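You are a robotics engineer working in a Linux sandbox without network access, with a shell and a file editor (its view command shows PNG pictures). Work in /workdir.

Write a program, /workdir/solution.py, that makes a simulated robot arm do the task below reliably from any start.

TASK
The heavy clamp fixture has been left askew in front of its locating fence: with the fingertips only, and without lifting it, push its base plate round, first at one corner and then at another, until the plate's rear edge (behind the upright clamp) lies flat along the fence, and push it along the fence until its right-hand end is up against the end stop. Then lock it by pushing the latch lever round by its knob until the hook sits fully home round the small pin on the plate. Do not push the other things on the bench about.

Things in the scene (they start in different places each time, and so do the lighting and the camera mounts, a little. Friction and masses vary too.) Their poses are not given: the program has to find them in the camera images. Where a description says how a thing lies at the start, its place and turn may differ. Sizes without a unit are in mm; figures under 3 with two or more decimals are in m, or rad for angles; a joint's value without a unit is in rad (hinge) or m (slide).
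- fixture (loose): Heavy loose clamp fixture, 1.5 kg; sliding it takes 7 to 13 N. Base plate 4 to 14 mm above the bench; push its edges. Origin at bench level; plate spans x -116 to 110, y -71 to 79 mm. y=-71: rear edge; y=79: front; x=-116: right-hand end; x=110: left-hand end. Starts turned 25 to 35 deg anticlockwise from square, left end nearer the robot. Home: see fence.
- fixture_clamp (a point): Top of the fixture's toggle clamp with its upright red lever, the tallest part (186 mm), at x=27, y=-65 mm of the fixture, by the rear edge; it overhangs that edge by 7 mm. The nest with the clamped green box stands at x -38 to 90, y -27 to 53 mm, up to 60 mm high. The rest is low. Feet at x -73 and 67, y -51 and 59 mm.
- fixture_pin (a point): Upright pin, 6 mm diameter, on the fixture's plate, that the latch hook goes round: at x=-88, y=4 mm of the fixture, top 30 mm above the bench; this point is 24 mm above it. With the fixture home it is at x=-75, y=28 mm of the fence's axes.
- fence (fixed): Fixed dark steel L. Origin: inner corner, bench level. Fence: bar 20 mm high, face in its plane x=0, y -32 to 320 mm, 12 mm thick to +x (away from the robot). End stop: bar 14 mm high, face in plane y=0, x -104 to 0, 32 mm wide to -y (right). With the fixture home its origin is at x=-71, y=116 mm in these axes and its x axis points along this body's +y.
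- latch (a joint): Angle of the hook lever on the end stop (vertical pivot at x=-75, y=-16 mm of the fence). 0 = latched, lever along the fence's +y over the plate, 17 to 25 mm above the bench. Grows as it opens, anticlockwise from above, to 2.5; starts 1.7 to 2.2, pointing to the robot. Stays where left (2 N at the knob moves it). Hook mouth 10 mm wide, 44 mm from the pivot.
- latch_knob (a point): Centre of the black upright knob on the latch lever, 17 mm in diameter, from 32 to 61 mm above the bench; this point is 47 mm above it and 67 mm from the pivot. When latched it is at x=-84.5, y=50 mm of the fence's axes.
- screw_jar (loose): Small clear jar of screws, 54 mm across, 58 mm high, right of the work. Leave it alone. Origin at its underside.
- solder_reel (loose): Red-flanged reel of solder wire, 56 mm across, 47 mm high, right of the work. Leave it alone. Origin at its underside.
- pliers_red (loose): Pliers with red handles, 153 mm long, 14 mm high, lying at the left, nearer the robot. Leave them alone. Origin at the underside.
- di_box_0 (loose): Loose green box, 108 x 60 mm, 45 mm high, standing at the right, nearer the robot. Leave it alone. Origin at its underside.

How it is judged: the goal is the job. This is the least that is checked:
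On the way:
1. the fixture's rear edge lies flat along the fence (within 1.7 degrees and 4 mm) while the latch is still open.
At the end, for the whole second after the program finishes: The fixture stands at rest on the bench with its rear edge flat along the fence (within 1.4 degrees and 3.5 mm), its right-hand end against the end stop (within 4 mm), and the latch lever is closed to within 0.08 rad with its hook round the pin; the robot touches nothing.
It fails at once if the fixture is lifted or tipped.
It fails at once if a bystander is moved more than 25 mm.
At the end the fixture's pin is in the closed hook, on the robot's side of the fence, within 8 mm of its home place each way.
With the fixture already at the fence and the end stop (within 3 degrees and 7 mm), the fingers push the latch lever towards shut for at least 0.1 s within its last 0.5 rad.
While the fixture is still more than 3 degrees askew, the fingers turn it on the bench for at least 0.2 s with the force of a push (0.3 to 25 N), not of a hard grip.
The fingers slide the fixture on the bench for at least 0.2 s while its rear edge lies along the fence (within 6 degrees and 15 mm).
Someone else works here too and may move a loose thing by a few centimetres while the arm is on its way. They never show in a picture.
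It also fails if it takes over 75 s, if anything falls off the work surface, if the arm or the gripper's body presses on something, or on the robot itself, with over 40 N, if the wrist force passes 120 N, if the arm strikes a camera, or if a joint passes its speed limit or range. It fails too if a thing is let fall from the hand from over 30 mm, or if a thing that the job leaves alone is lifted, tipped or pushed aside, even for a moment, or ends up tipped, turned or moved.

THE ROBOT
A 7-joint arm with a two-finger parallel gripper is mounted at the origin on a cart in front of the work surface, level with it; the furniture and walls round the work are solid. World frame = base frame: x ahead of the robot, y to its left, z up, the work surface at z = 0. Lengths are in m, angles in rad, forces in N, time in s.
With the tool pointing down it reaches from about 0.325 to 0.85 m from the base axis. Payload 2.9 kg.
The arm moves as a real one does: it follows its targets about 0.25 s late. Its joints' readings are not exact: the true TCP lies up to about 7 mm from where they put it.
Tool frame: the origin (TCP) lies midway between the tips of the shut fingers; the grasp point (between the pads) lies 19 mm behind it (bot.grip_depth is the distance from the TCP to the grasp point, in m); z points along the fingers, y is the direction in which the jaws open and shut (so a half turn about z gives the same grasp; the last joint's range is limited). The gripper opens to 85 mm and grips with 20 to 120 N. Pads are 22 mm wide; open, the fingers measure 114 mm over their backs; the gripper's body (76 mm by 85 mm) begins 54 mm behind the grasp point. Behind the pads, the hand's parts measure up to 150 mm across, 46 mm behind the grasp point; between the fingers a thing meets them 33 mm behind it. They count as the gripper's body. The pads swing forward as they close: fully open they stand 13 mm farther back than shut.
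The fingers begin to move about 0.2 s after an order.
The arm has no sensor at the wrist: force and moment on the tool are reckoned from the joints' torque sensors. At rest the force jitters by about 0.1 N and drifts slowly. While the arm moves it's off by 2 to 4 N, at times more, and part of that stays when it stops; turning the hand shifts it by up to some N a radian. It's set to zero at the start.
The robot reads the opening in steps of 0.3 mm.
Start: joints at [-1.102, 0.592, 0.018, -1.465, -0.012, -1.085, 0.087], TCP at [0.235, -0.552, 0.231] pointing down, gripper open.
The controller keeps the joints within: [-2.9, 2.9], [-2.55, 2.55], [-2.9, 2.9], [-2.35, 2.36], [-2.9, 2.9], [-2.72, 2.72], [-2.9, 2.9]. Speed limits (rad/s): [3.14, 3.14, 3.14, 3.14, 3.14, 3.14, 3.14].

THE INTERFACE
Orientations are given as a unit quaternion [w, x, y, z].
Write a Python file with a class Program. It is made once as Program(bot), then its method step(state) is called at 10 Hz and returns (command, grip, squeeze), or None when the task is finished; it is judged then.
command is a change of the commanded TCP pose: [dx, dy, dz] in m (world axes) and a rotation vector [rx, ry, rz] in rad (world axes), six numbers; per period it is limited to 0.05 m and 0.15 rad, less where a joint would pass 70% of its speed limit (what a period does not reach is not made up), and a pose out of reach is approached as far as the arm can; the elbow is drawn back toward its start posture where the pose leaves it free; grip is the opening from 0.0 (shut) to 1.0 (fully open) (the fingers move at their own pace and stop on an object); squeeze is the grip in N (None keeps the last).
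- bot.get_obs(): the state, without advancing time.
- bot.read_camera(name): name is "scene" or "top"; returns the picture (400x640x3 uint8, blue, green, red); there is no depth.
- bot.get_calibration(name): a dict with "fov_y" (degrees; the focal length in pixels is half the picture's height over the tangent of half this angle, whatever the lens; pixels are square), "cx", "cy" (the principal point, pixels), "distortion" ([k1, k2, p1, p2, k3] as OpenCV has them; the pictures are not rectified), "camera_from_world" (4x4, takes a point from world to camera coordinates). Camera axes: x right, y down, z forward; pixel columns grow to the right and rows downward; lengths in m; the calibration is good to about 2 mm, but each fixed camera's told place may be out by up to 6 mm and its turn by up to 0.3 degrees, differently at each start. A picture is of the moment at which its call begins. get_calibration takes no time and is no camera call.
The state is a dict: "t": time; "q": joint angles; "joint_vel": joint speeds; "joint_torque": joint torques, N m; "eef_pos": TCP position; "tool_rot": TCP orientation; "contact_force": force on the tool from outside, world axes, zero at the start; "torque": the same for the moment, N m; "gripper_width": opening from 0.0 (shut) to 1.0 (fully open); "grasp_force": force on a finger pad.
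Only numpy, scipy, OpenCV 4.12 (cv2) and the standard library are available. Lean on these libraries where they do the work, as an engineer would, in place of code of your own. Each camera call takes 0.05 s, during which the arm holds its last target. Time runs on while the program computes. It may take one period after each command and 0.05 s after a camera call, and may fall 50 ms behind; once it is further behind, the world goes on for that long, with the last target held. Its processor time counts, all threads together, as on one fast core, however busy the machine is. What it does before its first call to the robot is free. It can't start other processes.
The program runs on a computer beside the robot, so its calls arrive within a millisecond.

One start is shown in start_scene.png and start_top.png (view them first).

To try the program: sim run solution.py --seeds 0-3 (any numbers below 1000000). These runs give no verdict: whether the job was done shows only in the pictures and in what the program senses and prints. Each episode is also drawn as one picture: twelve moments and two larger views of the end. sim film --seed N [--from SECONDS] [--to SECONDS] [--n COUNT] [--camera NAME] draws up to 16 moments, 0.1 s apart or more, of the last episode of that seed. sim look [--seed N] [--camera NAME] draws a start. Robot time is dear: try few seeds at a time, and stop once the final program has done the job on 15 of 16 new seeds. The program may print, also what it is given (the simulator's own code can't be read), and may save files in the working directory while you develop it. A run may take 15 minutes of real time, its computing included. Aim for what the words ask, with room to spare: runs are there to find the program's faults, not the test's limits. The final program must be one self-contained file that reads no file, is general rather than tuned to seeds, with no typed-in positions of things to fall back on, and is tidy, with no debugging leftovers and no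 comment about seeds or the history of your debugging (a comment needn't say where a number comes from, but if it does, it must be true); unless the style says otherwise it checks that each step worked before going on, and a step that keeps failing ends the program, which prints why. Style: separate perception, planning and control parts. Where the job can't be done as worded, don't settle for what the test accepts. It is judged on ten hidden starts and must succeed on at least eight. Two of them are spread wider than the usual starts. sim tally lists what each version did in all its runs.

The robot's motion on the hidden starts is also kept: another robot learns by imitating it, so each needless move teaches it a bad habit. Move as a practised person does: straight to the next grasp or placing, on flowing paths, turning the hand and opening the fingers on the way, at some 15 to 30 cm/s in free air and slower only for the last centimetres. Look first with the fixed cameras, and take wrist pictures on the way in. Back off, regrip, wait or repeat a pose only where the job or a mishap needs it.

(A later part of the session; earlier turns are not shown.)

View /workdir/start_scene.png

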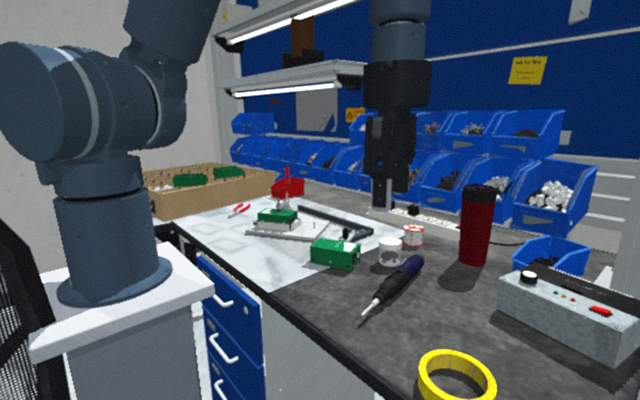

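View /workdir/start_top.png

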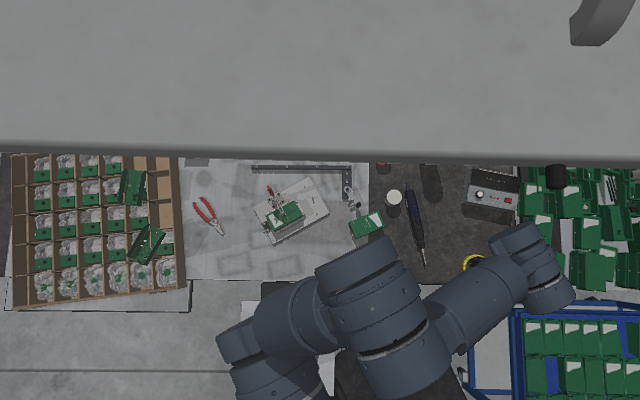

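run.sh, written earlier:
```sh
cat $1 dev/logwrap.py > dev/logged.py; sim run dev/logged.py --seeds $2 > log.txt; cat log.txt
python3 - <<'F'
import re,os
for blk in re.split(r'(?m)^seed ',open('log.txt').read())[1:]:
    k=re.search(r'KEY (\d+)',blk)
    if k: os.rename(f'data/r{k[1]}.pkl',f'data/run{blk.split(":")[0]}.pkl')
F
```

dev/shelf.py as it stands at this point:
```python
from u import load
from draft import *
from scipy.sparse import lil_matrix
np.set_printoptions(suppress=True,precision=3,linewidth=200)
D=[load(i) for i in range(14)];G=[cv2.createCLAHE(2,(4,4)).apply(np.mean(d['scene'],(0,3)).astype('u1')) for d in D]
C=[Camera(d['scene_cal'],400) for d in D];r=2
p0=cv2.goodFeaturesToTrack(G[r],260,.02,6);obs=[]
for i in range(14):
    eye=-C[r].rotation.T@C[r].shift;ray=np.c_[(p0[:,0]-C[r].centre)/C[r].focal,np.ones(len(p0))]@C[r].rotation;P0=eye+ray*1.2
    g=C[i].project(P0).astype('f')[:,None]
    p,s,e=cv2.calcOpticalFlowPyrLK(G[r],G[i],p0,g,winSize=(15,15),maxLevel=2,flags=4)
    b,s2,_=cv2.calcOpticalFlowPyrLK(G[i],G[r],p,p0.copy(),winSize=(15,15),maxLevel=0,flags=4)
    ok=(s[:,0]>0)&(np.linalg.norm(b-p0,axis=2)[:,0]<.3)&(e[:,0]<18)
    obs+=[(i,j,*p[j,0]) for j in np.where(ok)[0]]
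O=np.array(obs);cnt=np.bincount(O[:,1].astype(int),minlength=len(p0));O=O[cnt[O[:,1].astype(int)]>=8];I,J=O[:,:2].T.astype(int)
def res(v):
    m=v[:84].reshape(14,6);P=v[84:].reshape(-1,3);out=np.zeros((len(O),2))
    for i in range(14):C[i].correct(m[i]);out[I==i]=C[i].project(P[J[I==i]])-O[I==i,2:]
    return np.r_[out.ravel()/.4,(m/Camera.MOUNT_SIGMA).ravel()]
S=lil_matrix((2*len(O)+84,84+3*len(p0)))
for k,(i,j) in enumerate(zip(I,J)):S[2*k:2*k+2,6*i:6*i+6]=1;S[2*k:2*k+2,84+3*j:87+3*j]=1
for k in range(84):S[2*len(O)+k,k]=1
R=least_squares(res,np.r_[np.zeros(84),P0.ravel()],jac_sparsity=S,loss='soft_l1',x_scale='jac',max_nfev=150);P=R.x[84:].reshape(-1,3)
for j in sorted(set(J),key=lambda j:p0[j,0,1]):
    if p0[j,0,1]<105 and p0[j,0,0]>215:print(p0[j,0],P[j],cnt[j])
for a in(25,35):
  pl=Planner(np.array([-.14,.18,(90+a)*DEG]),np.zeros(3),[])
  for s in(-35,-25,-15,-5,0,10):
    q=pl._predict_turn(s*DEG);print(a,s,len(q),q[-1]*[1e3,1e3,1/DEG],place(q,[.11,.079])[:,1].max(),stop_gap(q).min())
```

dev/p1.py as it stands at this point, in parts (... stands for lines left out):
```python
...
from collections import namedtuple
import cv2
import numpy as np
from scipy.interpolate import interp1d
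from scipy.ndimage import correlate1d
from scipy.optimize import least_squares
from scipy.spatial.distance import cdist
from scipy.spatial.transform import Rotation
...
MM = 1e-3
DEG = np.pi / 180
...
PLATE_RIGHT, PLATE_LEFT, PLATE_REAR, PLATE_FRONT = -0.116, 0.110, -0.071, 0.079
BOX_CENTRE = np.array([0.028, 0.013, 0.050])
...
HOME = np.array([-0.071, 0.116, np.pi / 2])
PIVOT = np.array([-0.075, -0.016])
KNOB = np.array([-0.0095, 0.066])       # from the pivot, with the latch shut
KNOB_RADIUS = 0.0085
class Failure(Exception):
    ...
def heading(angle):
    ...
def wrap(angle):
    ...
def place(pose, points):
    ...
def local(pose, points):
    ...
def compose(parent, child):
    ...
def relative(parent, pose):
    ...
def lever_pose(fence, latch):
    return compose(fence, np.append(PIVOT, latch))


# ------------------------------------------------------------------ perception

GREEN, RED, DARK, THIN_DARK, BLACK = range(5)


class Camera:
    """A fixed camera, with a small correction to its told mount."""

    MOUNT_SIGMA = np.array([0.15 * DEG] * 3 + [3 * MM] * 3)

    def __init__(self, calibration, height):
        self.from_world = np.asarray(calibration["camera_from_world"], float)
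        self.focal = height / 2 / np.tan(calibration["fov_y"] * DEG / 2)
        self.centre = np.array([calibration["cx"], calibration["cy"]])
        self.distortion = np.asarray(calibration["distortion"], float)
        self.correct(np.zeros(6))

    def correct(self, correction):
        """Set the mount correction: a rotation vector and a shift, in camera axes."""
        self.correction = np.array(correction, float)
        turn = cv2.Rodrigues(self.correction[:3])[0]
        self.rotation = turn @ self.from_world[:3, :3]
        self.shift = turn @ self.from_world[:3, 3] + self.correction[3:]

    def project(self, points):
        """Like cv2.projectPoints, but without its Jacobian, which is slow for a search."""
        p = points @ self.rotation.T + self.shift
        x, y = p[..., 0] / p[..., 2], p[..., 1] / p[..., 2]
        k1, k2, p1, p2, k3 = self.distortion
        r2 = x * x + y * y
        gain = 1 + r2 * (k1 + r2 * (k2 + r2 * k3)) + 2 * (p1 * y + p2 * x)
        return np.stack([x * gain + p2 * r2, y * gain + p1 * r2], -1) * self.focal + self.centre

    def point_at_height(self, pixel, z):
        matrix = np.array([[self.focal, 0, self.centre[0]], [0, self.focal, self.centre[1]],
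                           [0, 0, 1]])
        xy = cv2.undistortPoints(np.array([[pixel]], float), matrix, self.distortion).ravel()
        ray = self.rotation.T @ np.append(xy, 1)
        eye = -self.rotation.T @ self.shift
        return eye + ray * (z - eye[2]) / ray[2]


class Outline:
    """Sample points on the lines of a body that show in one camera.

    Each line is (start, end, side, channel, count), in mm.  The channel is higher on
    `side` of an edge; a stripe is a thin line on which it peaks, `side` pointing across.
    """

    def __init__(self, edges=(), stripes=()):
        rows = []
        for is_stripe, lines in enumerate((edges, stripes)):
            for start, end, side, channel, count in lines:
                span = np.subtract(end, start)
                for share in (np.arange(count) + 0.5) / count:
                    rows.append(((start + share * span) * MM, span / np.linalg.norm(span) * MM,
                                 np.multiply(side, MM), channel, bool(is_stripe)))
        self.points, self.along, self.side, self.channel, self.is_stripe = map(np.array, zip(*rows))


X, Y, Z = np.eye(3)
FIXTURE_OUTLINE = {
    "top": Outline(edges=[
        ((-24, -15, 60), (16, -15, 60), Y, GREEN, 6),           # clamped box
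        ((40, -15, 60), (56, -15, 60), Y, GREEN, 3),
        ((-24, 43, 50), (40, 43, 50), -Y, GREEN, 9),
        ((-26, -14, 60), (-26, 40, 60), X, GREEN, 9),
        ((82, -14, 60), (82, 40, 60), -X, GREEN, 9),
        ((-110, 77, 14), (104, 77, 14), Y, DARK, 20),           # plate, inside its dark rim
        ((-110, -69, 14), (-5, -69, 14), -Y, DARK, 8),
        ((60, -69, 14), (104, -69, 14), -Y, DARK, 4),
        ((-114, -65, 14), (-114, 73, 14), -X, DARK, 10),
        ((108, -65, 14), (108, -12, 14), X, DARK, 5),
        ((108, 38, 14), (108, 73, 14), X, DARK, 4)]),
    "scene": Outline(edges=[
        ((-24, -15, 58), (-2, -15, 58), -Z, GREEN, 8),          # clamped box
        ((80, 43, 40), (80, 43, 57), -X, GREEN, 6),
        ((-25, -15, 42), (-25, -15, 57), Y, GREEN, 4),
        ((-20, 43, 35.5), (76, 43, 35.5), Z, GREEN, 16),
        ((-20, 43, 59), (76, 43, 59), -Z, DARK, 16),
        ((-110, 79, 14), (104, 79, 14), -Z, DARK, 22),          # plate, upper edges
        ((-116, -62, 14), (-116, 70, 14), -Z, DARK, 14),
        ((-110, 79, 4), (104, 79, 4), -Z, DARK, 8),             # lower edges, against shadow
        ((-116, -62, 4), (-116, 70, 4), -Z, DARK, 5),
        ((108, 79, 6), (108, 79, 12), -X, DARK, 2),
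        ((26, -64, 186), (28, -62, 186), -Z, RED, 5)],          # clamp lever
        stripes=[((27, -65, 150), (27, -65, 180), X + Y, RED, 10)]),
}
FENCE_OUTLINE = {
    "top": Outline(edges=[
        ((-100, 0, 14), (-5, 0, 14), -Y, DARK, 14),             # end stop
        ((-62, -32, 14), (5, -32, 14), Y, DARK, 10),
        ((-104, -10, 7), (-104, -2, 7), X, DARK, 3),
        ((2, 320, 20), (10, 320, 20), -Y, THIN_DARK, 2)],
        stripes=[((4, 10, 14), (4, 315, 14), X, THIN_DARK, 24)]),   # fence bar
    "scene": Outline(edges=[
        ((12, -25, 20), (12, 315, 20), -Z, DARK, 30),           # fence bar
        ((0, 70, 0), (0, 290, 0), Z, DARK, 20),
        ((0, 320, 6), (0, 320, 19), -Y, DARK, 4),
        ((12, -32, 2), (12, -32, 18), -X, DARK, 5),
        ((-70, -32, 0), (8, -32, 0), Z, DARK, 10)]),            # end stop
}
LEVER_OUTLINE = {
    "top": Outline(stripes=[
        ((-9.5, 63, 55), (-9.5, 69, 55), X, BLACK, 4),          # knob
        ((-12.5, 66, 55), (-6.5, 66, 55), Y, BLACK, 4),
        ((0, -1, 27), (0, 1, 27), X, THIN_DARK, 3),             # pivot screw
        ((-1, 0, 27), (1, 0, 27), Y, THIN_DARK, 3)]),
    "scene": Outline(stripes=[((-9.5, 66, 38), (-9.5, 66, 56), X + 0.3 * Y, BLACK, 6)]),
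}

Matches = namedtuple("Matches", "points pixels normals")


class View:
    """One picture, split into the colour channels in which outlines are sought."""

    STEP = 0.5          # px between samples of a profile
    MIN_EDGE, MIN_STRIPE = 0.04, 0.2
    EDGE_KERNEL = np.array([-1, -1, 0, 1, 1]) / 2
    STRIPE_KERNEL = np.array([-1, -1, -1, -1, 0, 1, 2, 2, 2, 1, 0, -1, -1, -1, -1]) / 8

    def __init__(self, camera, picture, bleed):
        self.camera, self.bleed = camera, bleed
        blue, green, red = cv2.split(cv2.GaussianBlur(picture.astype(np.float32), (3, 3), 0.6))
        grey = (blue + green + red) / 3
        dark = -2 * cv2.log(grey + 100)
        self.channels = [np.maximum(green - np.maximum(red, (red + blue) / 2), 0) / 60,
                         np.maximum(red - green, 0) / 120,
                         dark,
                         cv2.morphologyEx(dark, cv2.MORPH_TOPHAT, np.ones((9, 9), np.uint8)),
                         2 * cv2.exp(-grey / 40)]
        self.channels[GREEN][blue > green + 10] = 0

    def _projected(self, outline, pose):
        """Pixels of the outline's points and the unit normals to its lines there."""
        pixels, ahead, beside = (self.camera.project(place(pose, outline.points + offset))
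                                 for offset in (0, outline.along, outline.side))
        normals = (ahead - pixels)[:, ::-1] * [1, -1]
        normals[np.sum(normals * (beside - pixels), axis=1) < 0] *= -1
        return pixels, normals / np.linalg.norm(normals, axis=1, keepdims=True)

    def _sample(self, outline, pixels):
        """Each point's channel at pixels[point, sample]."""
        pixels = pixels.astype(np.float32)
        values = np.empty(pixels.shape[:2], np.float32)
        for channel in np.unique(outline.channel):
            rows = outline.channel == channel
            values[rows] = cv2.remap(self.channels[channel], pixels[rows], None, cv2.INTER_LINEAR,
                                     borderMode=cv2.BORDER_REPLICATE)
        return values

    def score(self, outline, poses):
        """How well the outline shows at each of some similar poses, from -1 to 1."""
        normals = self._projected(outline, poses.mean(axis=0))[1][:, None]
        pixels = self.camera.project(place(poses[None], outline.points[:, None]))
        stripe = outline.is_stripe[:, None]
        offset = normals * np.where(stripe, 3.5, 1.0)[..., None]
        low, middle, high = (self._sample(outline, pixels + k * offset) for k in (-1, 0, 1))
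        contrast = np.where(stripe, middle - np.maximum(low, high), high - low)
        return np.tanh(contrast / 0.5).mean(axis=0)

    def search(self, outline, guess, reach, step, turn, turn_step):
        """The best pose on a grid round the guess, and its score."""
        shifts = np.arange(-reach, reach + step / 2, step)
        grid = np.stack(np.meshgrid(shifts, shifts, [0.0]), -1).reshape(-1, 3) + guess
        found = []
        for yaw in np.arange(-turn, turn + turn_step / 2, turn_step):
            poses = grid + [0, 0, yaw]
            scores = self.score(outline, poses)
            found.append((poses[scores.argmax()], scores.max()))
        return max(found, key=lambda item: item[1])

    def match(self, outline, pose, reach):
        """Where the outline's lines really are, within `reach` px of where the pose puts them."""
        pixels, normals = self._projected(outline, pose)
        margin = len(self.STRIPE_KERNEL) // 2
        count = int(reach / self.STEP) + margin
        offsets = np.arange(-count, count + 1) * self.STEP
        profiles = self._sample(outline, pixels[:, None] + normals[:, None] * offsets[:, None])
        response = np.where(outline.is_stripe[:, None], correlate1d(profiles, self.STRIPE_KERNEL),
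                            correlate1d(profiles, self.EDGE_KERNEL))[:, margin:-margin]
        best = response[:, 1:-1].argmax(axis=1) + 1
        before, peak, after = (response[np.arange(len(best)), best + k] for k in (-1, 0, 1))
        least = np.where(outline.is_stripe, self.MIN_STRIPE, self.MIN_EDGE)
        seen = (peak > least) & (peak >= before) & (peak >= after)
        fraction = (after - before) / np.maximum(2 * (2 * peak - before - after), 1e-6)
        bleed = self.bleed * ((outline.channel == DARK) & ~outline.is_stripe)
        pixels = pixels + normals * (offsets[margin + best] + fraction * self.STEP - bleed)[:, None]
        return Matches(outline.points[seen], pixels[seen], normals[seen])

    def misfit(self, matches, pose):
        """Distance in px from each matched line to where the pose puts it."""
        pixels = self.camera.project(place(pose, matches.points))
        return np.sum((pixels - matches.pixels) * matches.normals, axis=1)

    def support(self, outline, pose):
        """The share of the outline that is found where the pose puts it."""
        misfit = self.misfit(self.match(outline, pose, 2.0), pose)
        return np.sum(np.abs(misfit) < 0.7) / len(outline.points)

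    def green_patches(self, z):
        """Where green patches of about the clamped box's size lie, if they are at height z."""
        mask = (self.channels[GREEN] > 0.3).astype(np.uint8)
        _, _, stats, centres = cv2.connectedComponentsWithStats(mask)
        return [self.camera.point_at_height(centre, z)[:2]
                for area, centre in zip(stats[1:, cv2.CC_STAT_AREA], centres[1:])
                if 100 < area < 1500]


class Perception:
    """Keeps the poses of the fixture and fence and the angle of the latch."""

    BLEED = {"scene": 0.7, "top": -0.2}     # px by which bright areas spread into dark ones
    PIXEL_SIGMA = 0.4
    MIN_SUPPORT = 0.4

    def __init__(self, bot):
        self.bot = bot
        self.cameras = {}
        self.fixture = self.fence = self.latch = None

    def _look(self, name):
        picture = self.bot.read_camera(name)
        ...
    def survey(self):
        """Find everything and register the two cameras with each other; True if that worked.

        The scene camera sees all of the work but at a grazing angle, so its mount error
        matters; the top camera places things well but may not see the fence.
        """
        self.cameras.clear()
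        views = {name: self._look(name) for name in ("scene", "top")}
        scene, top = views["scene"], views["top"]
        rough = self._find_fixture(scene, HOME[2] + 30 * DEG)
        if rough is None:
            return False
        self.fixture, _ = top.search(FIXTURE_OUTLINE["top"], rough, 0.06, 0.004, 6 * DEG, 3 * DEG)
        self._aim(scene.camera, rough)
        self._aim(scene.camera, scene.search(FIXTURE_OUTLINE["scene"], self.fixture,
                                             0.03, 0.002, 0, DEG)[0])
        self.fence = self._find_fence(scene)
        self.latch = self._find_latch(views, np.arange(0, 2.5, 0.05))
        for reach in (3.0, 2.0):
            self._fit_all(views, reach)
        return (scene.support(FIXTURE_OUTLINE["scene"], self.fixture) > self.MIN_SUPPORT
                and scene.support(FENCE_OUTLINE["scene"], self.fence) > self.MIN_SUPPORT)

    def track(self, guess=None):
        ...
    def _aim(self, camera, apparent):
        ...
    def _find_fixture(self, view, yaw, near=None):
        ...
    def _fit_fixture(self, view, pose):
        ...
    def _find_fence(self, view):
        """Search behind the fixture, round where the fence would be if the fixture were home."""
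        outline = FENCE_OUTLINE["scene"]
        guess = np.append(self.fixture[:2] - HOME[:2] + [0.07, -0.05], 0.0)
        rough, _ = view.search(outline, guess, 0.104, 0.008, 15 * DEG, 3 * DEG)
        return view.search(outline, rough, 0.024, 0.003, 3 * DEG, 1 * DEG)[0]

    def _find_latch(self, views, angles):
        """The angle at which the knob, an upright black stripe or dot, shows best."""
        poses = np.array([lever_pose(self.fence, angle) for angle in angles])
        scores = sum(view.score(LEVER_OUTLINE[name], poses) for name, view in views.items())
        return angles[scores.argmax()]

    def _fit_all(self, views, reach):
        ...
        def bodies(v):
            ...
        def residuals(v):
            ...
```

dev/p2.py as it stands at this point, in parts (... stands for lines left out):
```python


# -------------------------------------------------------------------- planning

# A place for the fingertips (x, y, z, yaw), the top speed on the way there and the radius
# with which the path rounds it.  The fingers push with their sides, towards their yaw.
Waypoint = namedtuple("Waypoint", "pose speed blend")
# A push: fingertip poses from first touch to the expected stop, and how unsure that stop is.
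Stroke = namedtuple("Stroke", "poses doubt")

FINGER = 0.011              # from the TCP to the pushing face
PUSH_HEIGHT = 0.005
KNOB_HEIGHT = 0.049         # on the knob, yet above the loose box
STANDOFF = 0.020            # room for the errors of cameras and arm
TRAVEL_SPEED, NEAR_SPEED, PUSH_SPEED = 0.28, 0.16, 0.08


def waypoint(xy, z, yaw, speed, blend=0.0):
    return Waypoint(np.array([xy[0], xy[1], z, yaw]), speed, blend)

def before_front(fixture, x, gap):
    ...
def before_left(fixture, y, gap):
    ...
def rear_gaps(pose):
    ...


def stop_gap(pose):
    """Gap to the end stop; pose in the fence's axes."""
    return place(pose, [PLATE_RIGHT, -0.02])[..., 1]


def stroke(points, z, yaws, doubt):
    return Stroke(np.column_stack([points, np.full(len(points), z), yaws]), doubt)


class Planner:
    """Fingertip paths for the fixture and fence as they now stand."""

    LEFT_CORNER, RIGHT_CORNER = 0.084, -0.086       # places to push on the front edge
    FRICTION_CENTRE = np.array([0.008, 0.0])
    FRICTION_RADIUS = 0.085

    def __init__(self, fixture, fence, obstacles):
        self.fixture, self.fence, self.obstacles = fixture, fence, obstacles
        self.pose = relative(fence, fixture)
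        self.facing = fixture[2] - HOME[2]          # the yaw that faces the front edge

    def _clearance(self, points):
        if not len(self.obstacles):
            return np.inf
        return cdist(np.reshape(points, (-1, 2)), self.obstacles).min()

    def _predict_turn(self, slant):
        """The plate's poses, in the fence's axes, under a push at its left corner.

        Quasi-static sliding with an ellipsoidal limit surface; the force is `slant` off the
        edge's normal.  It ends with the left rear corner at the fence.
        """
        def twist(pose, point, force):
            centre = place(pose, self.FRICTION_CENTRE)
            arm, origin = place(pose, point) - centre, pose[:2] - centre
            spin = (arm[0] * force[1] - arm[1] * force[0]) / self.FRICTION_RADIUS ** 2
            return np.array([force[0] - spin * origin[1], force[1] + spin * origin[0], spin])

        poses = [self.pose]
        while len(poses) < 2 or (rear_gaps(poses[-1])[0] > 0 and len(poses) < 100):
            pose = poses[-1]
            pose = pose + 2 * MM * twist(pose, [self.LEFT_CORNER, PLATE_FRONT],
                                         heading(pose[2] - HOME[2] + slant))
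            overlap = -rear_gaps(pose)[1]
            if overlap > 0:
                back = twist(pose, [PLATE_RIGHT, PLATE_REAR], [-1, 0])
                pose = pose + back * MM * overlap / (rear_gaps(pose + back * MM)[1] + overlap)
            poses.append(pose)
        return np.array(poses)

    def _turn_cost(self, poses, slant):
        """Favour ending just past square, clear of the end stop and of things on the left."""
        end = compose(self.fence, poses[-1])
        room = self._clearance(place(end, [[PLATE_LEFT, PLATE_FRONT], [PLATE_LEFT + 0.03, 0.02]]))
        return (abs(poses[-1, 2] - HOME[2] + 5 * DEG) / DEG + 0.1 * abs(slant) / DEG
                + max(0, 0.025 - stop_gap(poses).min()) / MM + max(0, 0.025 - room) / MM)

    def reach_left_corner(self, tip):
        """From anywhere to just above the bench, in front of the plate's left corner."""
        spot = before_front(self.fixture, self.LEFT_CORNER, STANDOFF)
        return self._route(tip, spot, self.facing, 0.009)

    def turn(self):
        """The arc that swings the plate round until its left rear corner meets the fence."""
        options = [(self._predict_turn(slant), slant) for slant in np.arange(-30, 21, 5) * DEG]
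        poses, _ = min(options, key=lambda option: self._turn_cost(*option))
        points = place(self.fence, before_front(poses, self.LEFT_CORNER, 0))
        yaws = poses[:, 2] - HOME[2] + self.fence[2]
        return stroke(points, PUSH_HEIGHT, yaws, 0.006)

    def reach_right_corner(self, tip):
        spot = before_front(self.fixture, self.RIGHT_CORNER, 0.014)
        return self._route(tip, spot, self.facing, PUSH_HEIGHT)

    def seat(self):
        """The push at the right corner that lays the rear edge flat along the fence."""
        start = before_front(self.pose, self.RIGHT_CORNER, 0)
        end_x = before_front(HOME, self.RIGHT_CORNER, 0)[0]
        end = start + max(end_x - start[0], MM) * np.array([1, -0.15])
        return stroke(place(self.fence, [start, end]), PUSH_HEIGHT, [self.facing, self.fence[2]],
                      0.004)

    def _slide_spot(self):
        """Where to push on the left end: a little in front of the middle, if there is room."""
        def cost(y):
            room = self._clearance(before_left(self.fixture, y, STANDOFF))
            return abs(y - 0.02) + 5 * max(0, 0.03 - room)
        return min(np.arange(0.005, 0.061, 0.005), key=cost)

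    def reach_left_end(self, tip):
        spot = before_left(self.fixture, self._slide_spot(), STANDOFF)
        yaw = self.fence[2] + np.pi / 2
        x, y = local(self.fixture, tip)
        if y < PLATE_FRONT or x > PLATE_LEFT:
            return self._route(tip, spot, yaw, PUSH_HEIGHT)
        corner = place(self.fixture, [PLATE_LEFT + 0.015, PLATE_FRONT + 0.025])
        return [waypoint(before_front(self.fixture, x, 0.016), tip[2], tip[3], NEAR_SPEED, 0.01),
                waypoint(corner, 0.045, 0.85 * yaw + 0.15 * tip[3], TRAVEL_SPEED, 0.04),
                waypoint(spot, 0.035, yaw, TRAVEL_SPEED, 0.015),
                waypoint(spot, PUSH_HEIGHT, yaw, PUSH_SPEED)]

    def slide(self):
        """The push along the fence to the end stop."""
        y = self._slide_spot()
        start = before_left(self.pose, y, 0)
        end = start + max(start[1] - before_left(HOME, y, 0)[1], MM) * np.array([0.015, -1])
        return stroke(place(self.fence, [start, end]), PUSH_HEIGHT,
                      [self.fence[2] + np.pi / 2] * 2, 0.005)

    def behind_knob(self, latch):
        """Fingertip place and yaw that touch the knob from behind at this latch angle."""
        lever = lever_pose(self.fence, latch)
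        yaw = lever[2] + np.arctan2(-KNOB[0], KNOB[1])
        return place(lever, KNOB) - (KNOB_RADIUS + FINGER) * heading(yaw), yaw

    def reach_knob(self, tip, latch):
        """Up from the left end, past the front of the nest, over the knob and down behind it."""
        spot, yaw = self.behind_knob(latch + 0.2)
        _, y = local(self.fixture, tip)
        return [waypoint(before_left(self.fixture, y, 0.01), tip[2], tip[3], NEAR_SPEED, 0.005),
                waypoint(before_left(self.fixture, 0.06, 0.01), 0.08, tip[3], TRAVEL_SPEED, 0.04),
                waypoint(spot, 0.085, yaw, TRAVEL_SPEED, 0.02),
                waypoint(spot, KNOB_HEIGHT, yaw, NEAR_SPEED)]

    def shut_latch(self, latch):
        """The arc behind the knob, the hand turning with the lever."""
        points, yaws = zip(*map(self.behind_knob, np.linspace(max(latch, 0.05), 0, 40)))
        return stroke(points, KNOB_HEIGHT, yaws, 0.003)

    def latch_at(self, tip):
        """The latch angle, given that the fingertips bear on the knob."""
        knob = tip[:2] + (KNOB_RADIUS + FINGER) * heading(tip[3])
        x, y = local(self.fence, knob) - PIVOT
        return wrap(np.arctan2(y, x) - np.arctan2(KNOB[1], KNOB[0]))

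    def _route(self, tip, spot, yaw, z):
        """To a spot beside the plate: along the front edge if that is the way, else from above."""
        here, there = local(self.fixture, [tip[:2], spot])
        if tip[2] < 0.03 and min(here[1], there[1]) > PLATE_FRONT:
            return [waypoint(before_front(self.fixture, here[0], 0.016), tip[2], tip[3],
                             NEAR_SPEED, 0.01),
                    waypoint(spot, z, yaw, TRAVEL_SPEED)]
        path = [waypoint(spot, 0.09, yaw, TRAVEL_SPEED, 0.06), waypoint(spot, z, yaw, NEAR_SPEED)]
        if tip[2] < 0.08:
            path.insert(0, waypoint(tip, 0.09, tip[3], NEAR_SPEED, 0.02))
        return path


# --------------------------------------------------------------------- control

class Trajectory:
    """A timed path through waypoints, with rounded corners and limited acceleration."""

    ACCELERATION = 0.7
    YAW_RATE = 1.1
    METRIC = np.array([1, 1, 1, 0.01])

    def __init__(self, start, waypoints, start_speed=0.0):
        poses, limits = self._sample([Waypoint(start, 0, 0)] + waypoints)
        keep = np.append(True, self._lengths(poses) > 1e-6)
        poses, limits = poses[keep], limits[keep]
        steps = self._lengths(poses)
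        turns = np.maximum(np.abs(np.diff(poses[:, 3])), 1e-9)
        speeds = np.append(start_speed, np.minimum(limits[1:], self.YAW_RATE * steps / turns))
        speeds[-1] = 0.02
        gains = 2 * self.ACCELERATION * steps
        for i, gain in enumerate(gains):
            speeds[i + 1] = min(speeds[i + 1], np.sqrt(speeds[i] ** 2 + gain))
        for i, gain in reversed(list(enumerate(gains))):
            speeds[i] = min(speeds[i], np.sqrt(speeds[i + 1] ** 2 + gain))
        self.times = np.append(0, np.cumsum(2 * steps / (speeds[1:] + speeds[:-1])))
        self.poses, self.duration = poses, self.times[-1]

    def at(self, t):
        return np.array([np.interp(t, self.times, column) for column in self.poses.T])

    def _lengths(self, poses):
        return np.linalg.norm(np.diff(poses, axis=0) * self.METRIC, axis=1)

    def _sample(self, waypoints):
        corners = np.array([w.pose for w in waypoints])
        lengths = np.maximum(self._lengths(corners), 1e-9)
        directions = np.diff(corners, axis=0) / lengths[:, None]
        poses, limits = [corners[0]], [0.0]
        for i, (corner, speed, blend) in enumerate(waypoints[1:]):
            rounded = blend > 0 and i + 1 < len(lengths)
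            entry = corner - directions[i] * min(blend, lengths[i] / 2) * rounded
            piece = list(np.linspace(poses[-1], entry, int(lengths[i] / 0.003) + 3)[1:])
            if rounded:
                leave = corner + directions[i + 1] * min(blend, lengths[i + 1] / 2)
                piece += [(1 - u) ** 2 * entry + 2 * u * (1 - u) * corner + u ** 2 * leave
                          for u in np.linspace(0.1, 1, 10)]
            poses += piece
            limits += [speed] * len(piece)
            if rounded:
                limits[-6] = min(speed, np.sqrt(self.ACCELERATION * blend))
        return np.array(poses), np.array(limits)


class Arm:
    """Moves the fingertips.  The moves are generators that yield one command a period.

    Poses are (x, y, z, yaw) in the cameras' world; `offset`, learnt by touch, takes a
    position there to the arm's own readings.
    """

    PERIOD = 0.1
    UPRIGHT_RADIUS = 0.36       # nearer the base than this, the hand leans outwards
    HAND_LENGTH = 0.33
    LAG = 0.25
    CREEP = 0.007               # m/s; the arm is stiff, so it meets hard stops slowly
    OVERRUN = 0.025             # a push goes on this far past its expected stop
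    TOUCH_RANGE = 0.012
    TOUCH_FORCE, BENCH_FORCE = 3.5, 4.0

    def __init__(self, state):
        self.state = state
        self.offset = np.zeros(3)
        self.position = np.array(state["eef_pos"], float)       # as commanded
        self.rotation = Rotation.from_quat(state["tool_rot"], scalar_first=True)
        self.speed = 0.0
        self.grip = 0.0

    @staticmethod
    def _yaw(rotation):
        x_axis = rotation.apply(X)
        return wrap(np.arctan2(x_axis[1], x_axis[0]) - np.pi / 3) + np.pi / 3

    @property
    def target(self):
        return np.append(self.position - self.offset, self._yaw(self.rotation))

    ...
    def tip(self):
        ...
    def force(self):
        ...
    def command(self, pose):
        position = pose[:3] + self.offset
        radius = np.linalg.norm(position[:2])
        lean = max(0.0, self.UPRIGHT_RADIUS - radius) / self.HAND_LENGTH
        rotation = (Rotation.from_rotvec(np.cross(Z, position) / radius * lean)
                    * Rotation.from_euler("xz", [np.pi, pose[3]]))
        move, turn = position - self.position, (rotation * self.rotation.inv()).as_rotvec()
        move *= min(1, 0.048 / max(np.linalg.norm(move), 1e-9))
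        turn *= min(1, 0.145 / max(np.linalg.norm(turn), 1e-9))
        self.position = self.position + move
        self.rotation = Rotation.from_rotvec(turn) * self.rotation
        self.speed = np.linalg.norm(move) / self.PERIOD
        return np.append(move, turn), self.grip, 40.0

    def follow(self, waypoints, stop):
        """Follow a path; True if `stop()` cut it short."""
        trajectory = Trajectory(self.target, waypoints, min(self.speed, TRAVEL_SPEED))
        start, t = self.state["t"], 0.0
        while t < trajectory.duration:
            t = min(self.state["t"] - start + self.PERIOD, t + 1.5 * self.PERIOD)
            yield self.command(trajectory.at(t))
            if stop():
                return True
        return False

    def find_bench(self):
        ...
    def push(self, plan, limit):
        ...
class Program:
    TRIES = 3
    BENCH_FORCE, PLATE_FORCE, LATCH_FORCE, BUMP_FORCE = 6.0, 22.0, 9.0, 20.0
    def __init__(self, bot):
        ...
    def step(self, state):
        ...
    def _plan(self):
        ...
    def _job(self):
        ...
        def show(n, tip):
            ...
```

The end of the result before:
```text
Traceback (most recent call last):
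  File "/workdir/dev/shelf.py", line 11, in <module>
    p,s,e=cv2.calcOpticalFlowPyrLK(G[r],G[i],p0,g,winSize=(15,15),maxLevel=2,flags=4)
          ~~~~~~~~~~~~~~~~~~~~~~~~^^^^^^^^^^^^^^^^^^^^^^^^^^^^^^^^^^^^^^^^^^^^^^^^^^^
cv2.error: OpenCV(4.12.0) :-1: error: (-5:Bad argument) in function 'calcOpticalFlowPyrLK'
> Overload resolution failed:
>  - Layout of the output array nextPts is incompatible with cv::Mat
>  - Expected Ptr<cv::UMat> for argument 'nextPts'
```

```bash
cd /workdir; sed -i "s/astype('f')\[:,None\]$/astype('f')[:,None].copy()/" dev/shelf.py; python3 dev/shelf.py
```

```text
[261.   8.] [0.975 1.004 0.921] 12
[300.  21.] [0.944 0.594 0.776] 13
[576.  27.] [ 1.104 -0.48   0.584] 14
[235.  42.] [0.923 1.246 0.773] 14
[245.  53.] [1.062 1.385 0.742] 14
[248.  75.] [0.964 1.176 0.577] 13
[343.  76.] [0.92  0.261 0.501] 14
[346.  87.] [0.961 0.283 0.461] 14
[232.  88.] [0.928 1.338 0.504] 14
[300.  93.] [1.049 0.739 0.456] 14
[236.  94.] [0.951 1.331 0.467] 14
[247.  99.] [1.026 1.323 0.437] 14
25 -35 48 [-70.709 146.958  89.857] 0.25847527440141566 0.030908981779373117
25 -25 40 [-70.84  164.173  89.922] 0.2742805932847488 0.04814542898551038
25 -15 35 [-76.726 174.707  86.439] 0.2894007765088407 0.0576882924612858
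25 -5 32 [-83.623 183.166  81.16 ] 0.303999319362747 0.0654703922631201
25 0 30 [-88.225 187.391  80.044] 0.3093936271300708 0.06968032939789054
25 10 29 [-92.583 194.603  75.67 ] 0.32073351166575975 0.07684606578096424
35 -35 55 [-70.653 148.822  89.83 ] 0.2603907898703836 0.03276272758043654
35 -25 46 [-69.934 168.449  89.476] 0.27916743368713215 0.05227077796273459
35 -15 40 [-70.751 182.973  89.878] 0.29314165196332237 0.06693056278542488
35 -5 37 [-75.849 191.872  85.702] 0.3074832399260462 0.0746998561295215
35 0 35 [-81.148 195.892  84.017] 0.3135272140720936 0.07843872525951509
35 10 33 [-88.637 203.2    80.051] 0.3251943117916983 0.08540910760470131
```

```bash
cd /workdir; python3 - <<'E'
s=open('dev/p1.py').read()+open('dev/p2.py').read()
def cut(a,b,new):
    global s
    i=s.index(a);j=s.index(b,i) if b else len(s);s=s[:i]+new+s[j:]
def rep(a,b):
    global s
    assert a in s,a
    s=s.replace(a,b)
# perception
cut('    "scene": Outline(stripes=[((-9.5','}\n\nMatches','''    "scene": Outline(edges=[
        ((-10, 65, 60), (-9, 67, 60), -Z, BLACK, 2),
        ((-10, 65, 33), (-9, 67, 33), Z, BLACK, 2)],
        stripes=[((-9.5, 66, 38), (-9.5, 66, 56), X + 0.3 * Y, BLACK, 6)]),
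''')
rep("        self.fixture = self.fence = self.latch = None\n","        self.fixture = self.fence = self.latch = None\n        self.pliers = np.empty((0, 2))\n        self.clear_support = 1.0        # the fixture's support with nothing in front of it\n")
rep("Keeps the poses of the fixture and fence and the angle of the latch.","Keeps the poses of the fixture and fence, the latch's angle and points on the pliers.")
cut('        return (scene.support(FIXTURE_OUTLINE','    def _aim','''        self._find_pliers(top)
        self.clear_support = scene.support(FIXTURE_OUTLINE["scene"], self.fixture)
        return min(self.clear_support,
                   scene.support(FENCE_OUTLINE["scene"], self.fence)) > self.MIN_SUPPORT

    def track(self, guess, share=0.5):
        """Update the fixture's pose from a new scene picture; True if it was seen.

        `share` is how much of its usual outline must show.
        """
        view = self._look("scene")
        outline = FIXTURE_OUTLINE["scene"]
        pose = self._fit_fixture(view, guess)
        support = view.support(outline, pose)
        if support < 0.9 * self.clear_support:
            elsewhere = self._find_fixture(view, guess[2], near=guess[:2])
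            if elsewhere is not None and view.support(outline, elsewhere) > 1.15 * support:
                pose, support = elsewhere, view.support(outline, elsewhere)
        if support < share * self.clear_support:
            return False
        self.fixture = pose
        return True

    def fixture_moved(self):
        """True, with the pose updated, if the fixture is plainly no longer where it was."""
        old = self.fixture
        self.track(old, share=0.8)
        change = relative(old, self.fixture)
        if np.linalg.norm(change[:2]) > 0.008 or abs(change[2]) > 4 * DEG:
            return True
        self.fixture = old
        return False

    def look_at_latch(self):
        self.latch = self._find_latch({"scene": self._look("scene")})

    def look_at_pliers(self):
        self._find_pliers(self._look("top"))

    def _find_pliers(self, view):
        """The nearest red handles left of the fixture, and the jaws beyond their narrow end."""
        red = view.channels[RED] > 0.3
        count, labels = cv2.connectedComponents(cv2.dilate(red.astype(np.uint8), np.ones((7, 7))))
        pixels, labels = np.argwhere(red)[:, ::-1], labels[red]
        patches = [view.camera.points_at_height(pixels[labels == k], 0.01) for k in range(1, count)]
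        patches = [patch for patch in patches if len(patch) > max(60, 0.7 * len(self.pliers))
                   and PLATE_LEFT < local(self.fixture, patch.mean(axis=0))[0] < 0.35
                   and local(self.fence, patch.mean(axis=0))[0] < 0]
        if not patches:
            return
        handles = min(patches, key=lambda patch: cdist(patch, [self.fixture[:2]]).min())
        centre = handles.mean(axis=0)
        axes = np.linalg.svd(handles - centre, full_matrices=False)[2]
        along, across = axes @ (handles - centre).T
        to_jaws = -np.sign(along @ np.abs(across)) * axes[0]
        self.pliers = np.vstack([handles, centre + np.outer(np.linspace(0.04, 0.1, 8), to_jaws)])

''')
rep("MIN_SUPPORT = 0.4","MIN_SUPPORT = 0.3")
rep("self._find_latch(views, np.arange(0, 2.5, 0.05))","self._find_latch(views)")
rep("def _find_latch(self, views, angles):","def _find_latch(self, views):")
rep("        poses = np.array([lever_pose(self.fence, angle)","        angles = np.arange(-0.15, 2.5, 0.025)\n        poses = np.array([lever_pose(self.fence, angle)")
rep("def point_at_height(self, pixel, z):","def points_at_height(self, pixels, z):\n        \"\"\"World x and y of what these pixels show, if it is at height z.\"\"\"")
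cut("        xy = cv2.undistortPoints","\n\nclass Outline",'''        xy = cv2.undistortPoints(np.ascontiguousarray(pixels, float), matrix, self.distortion)[:, 0]
        rays = np.column_stack([xy, np.ones(len(xy))]) @ self.rotation
        eye = -self.rotation.T @ self.shift
        return eye[:2] + rays[:, :2] * (z - eye[2]) / rays[:, 2:]
''')
rep("self.camera.point_at_height(centre, z)[:2]","self.camera.points_at_height([centre], z)[0]")
rep("        self.cameras.clear()\n","        self.cameras.clear()\n")
# planning
rep('''# A push: fingertip poses from first touch to the expected stop, and how unsure that stop is.
Stroke = namedtuple("Stroke", "poses doubt")
''','')
rep("PUSH_HEIGHT = 0.005","PUSH_HEIGHT = 0.006")
rep("STANDOFF = 0.020 ","CLEAR_HEIGHT = 0.09         # above the nest and the knob\nSTANDOFF = 0.020 ")
cut("def stroke(","class Planner",'''def stroke(points, z, yaws):
    """A push: the fingertips' poses from first touch to the expected stop."""
    return np.column_stack([points, np.full(len(points), z), yaws])


''')
cut("        end = compose(self.fence, poses[-1])","    def behind_knob",'''        corner = place(poses, [PLATE_LEFT, PLATE_FRONT])
        finger = before_left(poses[-1], 0.02, STANDOFF + FINGER)
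        room = self._clearance(place(self.fence, np.vstack([corner, finger])))
        return (abs(poses[-1, 2] - HOME[2] + 4 * DEG) / DEG + 0.1 * abs(slant) / DEG
                + max(0, 0.025 - stop_gap(poses).min()) / MM + max(0, 0.025 - room) / MM)

    def reach_left_corner(self, tip):
        spot = before_front(self.fixture, self.LEFT_CORNER, STANDOFF)
        return self._route(tip, spot, self.facing, PUSH_HEIGHT + MM)

    def turn(self):
        """The arc that swings the left rear corner to the fence, and the pose it should give."""
        options = [(self._predict_turn(slant), slant) for slant in np.arange(-30, 21, 5) * DEG]
        poses, _ = min(options, key=lambda option: self._turn_cost(*option))
        points = place(self.fence, before_front(poses, self.LEFT_CORNER, 0))
        yaws = poses[:, 2] - HOME[2] + self.fence[2]
        return stroke(points, PUSH_HEIGHT, yaws), compose(self.fence, poses[-1])

    def reach_right_corner(self, tip):
        spot = before_front(self.fixture, self.RIGHT_CORNER, 0.014)
        return self._route(tip, spot, self.facing, PUSH_HEIGHT)

    def seat(self):
        """The push at the right corner that lays the rear edge flat, and the pose it gives."""
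        start = before_front(self.pose, self.RIGHT_CORNER, 0)
        end_x = before_front(HOME, self.RIGHT_CORNER, 0)[0]
        end = start + max(end_x - start[0], MM) * np.array([1, -0.15])
        return (stroke(place(self.fence, [start, end]), PUSH_HEIGHT, [self.facing, self.fence[2]]),
                compose(self.fence, [HOME[0], end[1] - self.RIGHT_CORNER, HOME[2]]))

    def _slide_spot(self):
        """Where to push on the left end: a little in front of the middle, if there is room."""
        def cost(y):
            room = self._clearance(before_left(self.fixture, y, STANDOFF))
            return abs(y - 0.025) + 5 * max(0, 0.03 - room)
        return min(np.arange(0.01, 0.061, 0.005), key=cost)

    def reach_left_end(self, tip):
        """From the front edge, round the left corner, turning the hand on the way."""
        spot = before_left(self.fixture, self._slide_spot(), STANDOFF)
        yaw = self.fence[2] + np.pi / 2
        x, y = local(self.fixture, tip)
        if y < PLATE_FRONT or x > 0:
            return self._route(tip, spot, yaw, PUSH_HEIGHT)
        corner = place(self.fixture, [PLATE_LEFT + 0.015, PLATE_FRONT + 0.025])
        return [waypoint(before_front(self.fixture, x, 0.016), tip[2], tip[3], NEAR_SPEED, 0.01),
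                waypoint(corner, 0.045, 0.85 * yaw + 0.15 * tip[3], TRAVEL_SPEED, 0.04),
                waypoint(spot, 0.035, yaw, TRAVEL_SPEED, 0.015),
                waypoint(spot, PUSH_HEIGHT, yaw, PUSH_SPEED)]

    def slide(self):
        """The push to the end stop, bearing a little towards the fence, and the pose it gives."""
        y = self._slide_spot()
        start = before_left(self.pose, y, 0)
        end = start + max(start[1] - before_left(HOME, y, 0)[1], MM) * np.array([0.08, -1])
        yaw = self.fence[2] + np.pi / 2
        return (stroke(place(self.fence, [start, end]), PUSH_HEIGHT, [yaw, yaw]),
                compose(self.fence, HOME))

''')
cut("        spot, yaw = self.behind_knob(latch + 0.2)","    def latch_at",'''        spot, yaw = self.behind_knob(latch + 0.22)
        x, y = local(self.fixture, tip)
        if x < PLATE_LEFT:
            return self._route(tip, spot, yaw, KNOB_HEIGHT)
        return [waypoint(before_left(self.fixture, y, 0.012), tip[2], tip[3], NEAR_SPEED, 0.005),
                waypoint(before_left(self.fixture, 0.06, 0.012), 0.08, tip[3], TRAVEL_SPEED, 0.04),
                waypoint(spot, CLEAR_HEIGHT, yaw, TRAVEL_SPEED, 0.02),
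                waypoint(spot, KNOB_HEIGHT, yaw, NEAR_SPEED)]

    def shut_latch(self, latch):
        """The arc behind the knob, the hand turning with the lever."""
        points, yaws = zip(*map(self.behind_knob, np.linspace(max(latch, 0.05), 0, 40)))
        return stroke(points, KNOB_HEIGHT, yaws)

    @staticmethod
    def withdraw(tip):
        return [waypoint(tip[:2] - 0.01 * heading(tip[3]), 0.13, tip[3], TRAVEL_SPEED)]

''')
cut("        path = [waypoint(spot, 0.09","\n\n# -----",'''        path = []
        if tip[2] < CLEAR_HEIGHT - 0.02:
            path.append(waypoint(tip, CLEAR_HEIGHT, tip[3], NEAR_SPEED, 0.02))
        line = np.linspace(here, there, 50)
        if np.any((np.abs(line[:, 0] - BOX_CENTRE[0]) < 0.04) & (line[:, 1] < 0.07)):
            round_clamp = before_front(self.fixture, BOX_CENTRE[0], 0.01)
            path.append(waypoint(round_clamp, max(tip[2], CLEAR_HEIGHT), (tip[3] + yaw) / 2,
                                 TRAVEL_SPEED, 0.05))
        return path + [waypoint(spot, CLEAR_HEIGHT, yaw, TRAVEL_SPEED, 0.06),
                       waypoint(spot, z, yaw, NEAR_SPEED)]
''')
# control
rep("YAW_RATE = 1.1","YAW_RATE = 0.95")
cut("    UPRIGHT_RADIUS = 0.36","    def __init__(self, state)",'''    LAG = 0.25
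    UPRIGHT_RADIUS = 0.365      # nearer the base than this, the hand leans outwards
    HAND_LENGTH = 0.38
    BENCH_SPEED = 0.008         # the arm is very stiff downwards
    STOP_SPEED = 0.025          # and soft sideways
    OVERRUN = 0.030             # a push may go on this far past its expected stop
    BENCH_FORCE, STOP_RISE, BUMP_FORCE = 4.0, 9.0, 20.0     # N

''')
rep("        position = pose[:3] + self.offset\n","        \"\"\"The command that moves the target to this pose.\"\"\"\n        position = pose[:3] + self.offset\n")
cut("    @property\n    def target","    @property\n    def force",'''    def _pose(self, position, rotation):
        """A leaning hand's lowest edge lies below the TCP; z is that edge's height."""
        return np.append(position - self.offset - Z * FINGER * self._lean(position),
                         self._yaw(rotation))

    def _lean(self, position):
        return max(0.0, self.UPRIGHT_RADIUS - np.linalg.norm(position[:2])) / self.HAND_LENGTH

    @property
    def target(self):
        return self._pose(self.position, self.rotation)

    @property
    def tip(self):
        return self._pose(self.state["eef_pos"],
                          Rotation.from_quat(self.state["tool_rot"], scalar_first=True))

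''')
cut("        radius = np.linalg.norm(position[:2])","        move, turn =",'''        lean = self._lean(position)
        position[2] += FINGER * lean
        rotation = (Rotation.from_rotvec(np.cross(Z, position) / np.hypot(*position[:2]) * lean)
                    * Rotation.from_euler("xz", [np.pi, pose[3]]))
''')
cut("    def follow(",None,'''    def follow(self, waypoints, interrupt=lambda: False):
        """Follow a path through free air; False if `interrupt()` cut it short."""
        trajectory = Trajectory(self.target, waypoints, min(self.speed, TRAVEL_SPEED))
        start, t = self.state["t"], 0.0
        while t < trajectory.duration:
            t = min(self.state["t"] - start + self.PERIOD, t + 1.5 * self.PERIOD)
            start = self.state["t"] + self.PERIOD - t       # time lost is not made up
            yield self.command(trajectory.at(t))
            if t > 2 * self.LAG and np.linalg.norm(self.force) > self.BUMP_FORCE:
                yield self.command(self.tip + [0, 0, 0.02, 0])
                raise Failure("the hand met something on its way")
            if interrupt():
                return False
        return True

    def find_bench(self):
        """Let the fingertips down the last millimetres to learn the bench's height."""
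        idle, pose = self.force, self.target
        while self.force[2] - idle[2] < self.BENCH_FORCE:
            if pose[2] < -0.018:
                raise Failure("the fingertips did not feel the bench")
            pose[2] -= self.BENCH_SPEED * self.PERIOD
            yield self.command(pose)
        # At a steady creep the arm is a known lag behind its target, which places the target.
        self.position = self.state["eef_pos"] - Z * self.BENCH_SPEED * self.LAG
        self.offset[2] += self.tip[2]
        pose = self.target
        pose[2] = PUSH_HEIGHT
        yield self.command(pose)
        return idle

    def push(self, poses, least_force, idle=None):
        """Push along a stroke until something stops it, then ease off.

        A stop is a force above `least_force` and well above that of sliding; `idle` is the
        force read in free air.  Returns where the fingertips were stopped, or None.
        """
        poses = np.vstack([self.target, poses])
        marks = np.append(0, np.cumsum(np.linalg.norm(np.diff(poses[:, :2], axis=0), axis=1)))
        onward = (poses[-1] - poses[-2])[:2] / (marks[-1] - marks[-2])
        side = np.sign(onward @ heading(poses[-1, 3]))
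        touch, stop, end = marks[1], marks[-1], marks[-1] + self.OVERRUN
        path = interp1d(np.append(marks, end),
                        np.vstack([poses, poses[-1] + np.append(onward * self.OVERRUN, [0, 0])]),
                        axis=0)
        idle = self.force if idle is None else idle
        sent, speed, loads = 0.0, 0.02, []
        while sent < end:
            speed = min(speed + 0.03, PUSH_SPEED if sent > touch else 0.6 * PUSH_SPEED,
                        self.STOP_SPEED + 4 * max(stop - 0.008 - sent, 0))
            sent = min(sent + speed * self.PERIOD, end)
            yield self.command(path(sent))
            tip = self.tip
            face = side * heading(tip[3])
            loads.append((idle - self.force)[:2] @ face)
            if len(loads) > 3 and loads[-1] > max(least_force, np.median(loads) + self.STOP_RISE):
                yield self.command(np.append(tip[:2] - 0.008 * face, self.target[2:]))
                self.speed = 0.0
                return tip
        return None

    def learn_offset(self, axis, error):
        """Take in that, along a horizontal axis, the tip read `error` more than it should."""
        self.offset[:2] += axis * error


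# --------------------------------------------------------------------- the job

class Program:
    """Each step returns None if it worked, or else what went wrong."""

    TRIES = 3
    PLATE_FORCE, LATCH_FORCE = 17.0, 9.0        # N
    SEEN_GAP = 0.012            # a gap that looks smaller than this may be none
    FELT_GAP = 0.022            # the same for the fingertips, until they have learnt their offset
    LATCH_SLACK = 0.07

    def __init__(self, bot):
        self.eyes = Perception(bot)
        self.arm = None
        self.knows_bench = False
        self.job = self._job()

    def step(self, state):
        self.arm = self.arm or Arm(state)
        self.arm.state = state
        try:
            return next(self.job, None)
        except Failure as failure:
            print(f"Stopped: {failure}.")
            return None

    def _job(self):
        if not any(self.eyes.survey() for _ in range(self.TRIES)):
            raise Failure("the fixture and the fence were not found in the pictures")
        steps = [self._turn, self._seat, self._slide, self._lock]
        index, setbacks = 0, 0
        while index < len(steps):
            problem = yield from steps[index]()
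            if problem is None:
                index += 1
                continue
            setbacks += 1
            if setbacks == self.TRIES:
                raise Failure(problem)
            print(f"Trying again: {problem}.")
            index = 0 if rear_gaps(self._plan().pose)[0] > self.SEEN_GAP else 1
        print("The fixture is home and latched.")

    def _plan(self):
        return Planner(self.eyes.fixture, self.eyes.fence, self.eyes.pliers)

    def _reach(self, route):
        """Go to a spot by the fixture, watching on the way in whether someone moves it."""
        for _ in range(2 * self.TRIES):
            path = route(self._plan(), self.arm.target)

            def moved():
                near = np.linalg.norm((self.arm.target - path[-1].pose)[:3]) < 0.3
                return near and self.eyes.fixture_moved()

            if (yield from self.arm.follow(path, moved)):
                return
            print("The fixture has been moved; going to its new place.")
        raise Failure("the fixture keeps moving")

    def _push_plate(self, plan, axis, idle=None):
        """Push the plate up to the fence (axis 0) or the end stop (axis 1) and look at it."""
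        poses, expected = plan
        tip = yield from self.arm.push(poses, self.PLATE_FORCE, idle)
        error = np.inf
        direction = heading(self.eyes.fence[2] + axis * np.pi / 2)
        if tip is not None:
            error = (tip - poses[-1])[:2] @ direction
        if not self.eyes.track(expected):
            self.eyes.fixture = expected        # hidden by the hand; seen on the next move
        pose = self._plan().pose
        gap = stop_gap(pose) if axis else rear_gaps(pose)[0]
        if abs(error) > self.FELT_GAP or gap > self.SEEN_GAP:
            return False
        self.arm.learn_offset(direction, error)
        return True

    def _lies_flat(self):
        return max(rear_gaps(self._plan().pose)) < self.SEEN_GAP

    def _turn(self):
        self.arm.grip = 0.0
        yield from self._reach(Planner.reach_left_corner)
        self.eyes.look_at_pliers()
        plan, idle = self._plan().turn(), None
        if not self.knows_bench:
            idle = yield from self.arm.find_bench()
            self.knows_bench = True
        if not (yield from self._push_plate(plan, 0, idle)):
            return "the plate's left corner did not come up to the fence"
        return None

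    def _seat(self):
        self.arm.grip = 0.0
        yield from self._reach(Planner.reach_right_corner)
        if not ((yield from self._push_plate(self._plan().seat(), 0)) and self._lies_flat()):
            return "the plate's rear edge does not lie flat along the fence"
        return None

    def _slide(self):
        yield from self._reach(Planner.reach_left_end)
        if not self._lies_flat():
            return "the plate has left the fence"
        if not ((yield from self._push_plate(self._plan().slide(), 1)) and self._lies_flat()):
            return "the plate did not slide along the fence to the end stop"
        return None

    def _lock(self):
        arm, plan = self.arm, self._plan()
        arm.grip = 0.1      # a slit between the fingertips cradles the knob
        yield from arm.follow(plan.reach_knob(arm.target, self.eyes.latch))
        tip = yield from arm.push(plan.shut_latch(self.eyes.latch), self.LATCH_FORCE)
        yield from arm.follow(plan.withdraw(arm.target))
        self.eyes.look_at_latch()
        self.eyes.fixture_moved()
        if tip is None or self.eyes.latch > 3 * self.LATCH_SLACK:
            return "the latch lever is still open"
        if plan.latch_at(tip) > self.LATCH_SLACK:
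            return "the hook stopped short of home"
        if not self._lies_flat() or stop_gap(self._plan().pose) > self.SEEN_GAP:
            raise Failure("the latch is shut but the fixture is not home")
        return None
''')
open('solution.py','w').write(s)
E
cat >> dev/logwrap.py <<'E'
_S = np.array([1e3, 1e3, 1 / DEG])
_push = Arm.push
def _p(s, poses, *a):
    tip = yield from _push(s, poses, *a)
    print('push t=%.1f' % s.state['t'], None if tip is None else ((tip - poses[-1])[:3] * 1e3).round(1), 'off', (s.offset * 1e3).round(1), 'F', s.force.round(0))
    return tip
Arm.push = _p
_tr = Perception.track
def _t(s, g, share=0.5):
    ok = _tr(s, g, share)
    d = (relative(g, s.fixture) * _S).round(1)
    if share == 0.5 or (ok and (np.hypot(*d[:2]) > 8 or abs(d[2]) > 4)): print('  track', share, ok, 'guess', (relative(s.fence, g) * _S).round(1), 'seen', (relative(s.fence, s.fixture) * _S).round(1))
    return ok
Perception.track = _t
_la = Planner.latch_at
def _l(s, tip):
    r = _la(s, tip); print('  felt latch %.3f' % r); return r
Planner.latch_at = _l
_j = _Base._job
def _job(s):
    yield from _j(s)
    print('  seen latch %.3f' % s.eyes.latch, 'done at %.1f' % s.arm.state['t'])
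    t = s.arm.target
    yield from s.arm.follow([waypoint([.3, -.52], .25, t[3], .4)])
    for _ in range(2): yield s.arm.command(s.arm.target)
    e = s.eyes; views = {n: e._look(n) for n in ('scene', 'top')}
    e.fixture = e._fit_fixture(views['scene'], e.fixture)
    top = views['top']; p = e.fixture
    for _ in range(2):
        m = top.match(FIXTURE_OUTLINE['top'], p, 2); p = least_squares(lambda q: top.misfit(m, q), p, loss='cauchy', f_scale=.3, x_scale=[MM, MM, DEG]).x
    print('  TOP final', (relative(e.fence, p) * _S).round(1), round(top.support(FIXTURE_OUTLINE['top'], p), 2), 'latch %.3f' % e._find_latch({'top': top}))
Program._job = _job
E
bash dev/run.sh solution.py 7-9
```

```text
seed 7: ran (24.92 s, 0.22 s of it while the program computed)
  peaks (forces smoothed over 0.04 s; joint_speed as a share of its limit): {'wrist_N': 31.57, 'joint_speed': 0.38}
  printed:
    push t=8.1 [-3.7 -0.2 -0.4] off [ 0.   0.  -2.2] F [-26.  -4.  11.]
      track 0.5 True guess [-80.6 204.3  84.7] seen [-78.9 208.6  84. ]
    push t=10.5 [-1.2 -0.2 -0.2] off [-3.7  0.1 -2.2] F [-24.   4.  23.]
      track 0.5 True guess [-71. 216.  90.] seen [-68.4 212.9  90.5]
    push t=15.7 [-2.6 -5.7 -0.3] off [-4.8  0.1 -2.2] F [-14.  28.  -4.]
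      track 0.5 True guess [-71. 116.  90.] seen [-69.6 117.4  90. ]
    push t=20.8 [ 2.2 -3.5  0.4] off [-5.  -5.7 -2.2] F [-18. -11.  14.]
      felt latch -0.029
    The fixture is home and latched.
      seen latch -0.025 done at 21.5
      TOP final [-70.7 116.1  90.3] 0.98 latch 0.025
    KEY 11045856
seed 8: ran (25.53 s, 0.23 s of it while the program computed)
  peaks (forces smoothed over 0.04 s; joint_speed as a share of its limit): {'wrist_N': 39.63, 'joint_speed': 0.35}
  printed:
    push t=7.6 [-6.2 -1.6  0. ] off [ 0.   0.  -2.3] F [-17.  -7.  20.]
      track 0.5 True guess [-76.3 173.   86. ] seen [-76.  177.1  87. ]
    push t=10.2 [ 1.2 -0.6 -0.2] off [-6.3 -0.2 -2.3] F [-21.   2.  25.]
      track 0.5 True guess [-71.  180.6  90. ] seen [-73.6 180.8  85.2]
    Trying again: the plate's rear edge does not lie flat along the fence.
    push t=12.0 [-0.   0.1 -0.3] off [-5.1 -0.2 -2.3] F [-19.   6.  23.]
      track 0.5 True guess [-71.  187.3  90. ] seen [-66.  180.5  91.1]
    push t=16.5 [-0.1 -2.4 -0.6] off [-5.1 -0.2 -2.3] F [-12.  35.  17.]
      track 0.5 True guess [-71. 116.  90.] seen [-70.1 116.5  91.2]
    push t=21.4 [ 2.7 -3.   0.1] off [-5.  -2.6 -2.3] F [-16. -18.  18.]
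      felt latch -0.034
    The fixture is home and latched.
      seen latch -0.025 done at 22.1
      TOP final [-70.7 115.7  89.8] 0.97 latch 0.050
    KEY 08990386
seed 9: ran (24.39 s, 0.24 s of it while the program computed)
  peaks (forces smoothed over 0.04 s; joint_speed as a share of its limit): {'wrist_N': 35.23, 'joint_speed': 0.35}
  printed:
    push t=7.9 [-4.1 -1.3 -0.4] off [ 0.   0.  -2.2] F [-25.  -5.  15.]
      track 0.5 True guess [-77.  207.6  86.3] seen [-74.6 212.5  84.9]
    push t=10.3 [-0.1 -0.4 -0.1] off [-4.2 -0.1 -2.2] F [-27.   4.  27.]
      track 0.5 True guess [-71.  219.3  90. ] seen [-65.7 215.6  90.3]
    push t=15.4 [ 2.1 -7.3 -0. ] off [-4.3 -0.1 -2.2] F [-12.  29.  18.]
      track 0.5 True guess [-71. 116.  90.] seen [-67.8 117.3  89.8]
    push t=20.4 [ 2.5 -3.2 -0.1] off [-4.  -7.5 -2.2] F [-22. -16.  19.]
      felt latch -0.031
    The fixture is home and latched.
      seen latch -0.075 done at 21.1
      TOP final [-68.6 116.1  89.9] 0.94 latch -0.000
    KEY 08014559
seed 7 drawn, picture: /workdir/pics/film_19_7.png
seed 8 drawn, picture: /workdir/pics/film_19_8.png
seed 9 drawn, picture: /workdir/pics/film_19_9.png
3 run
```

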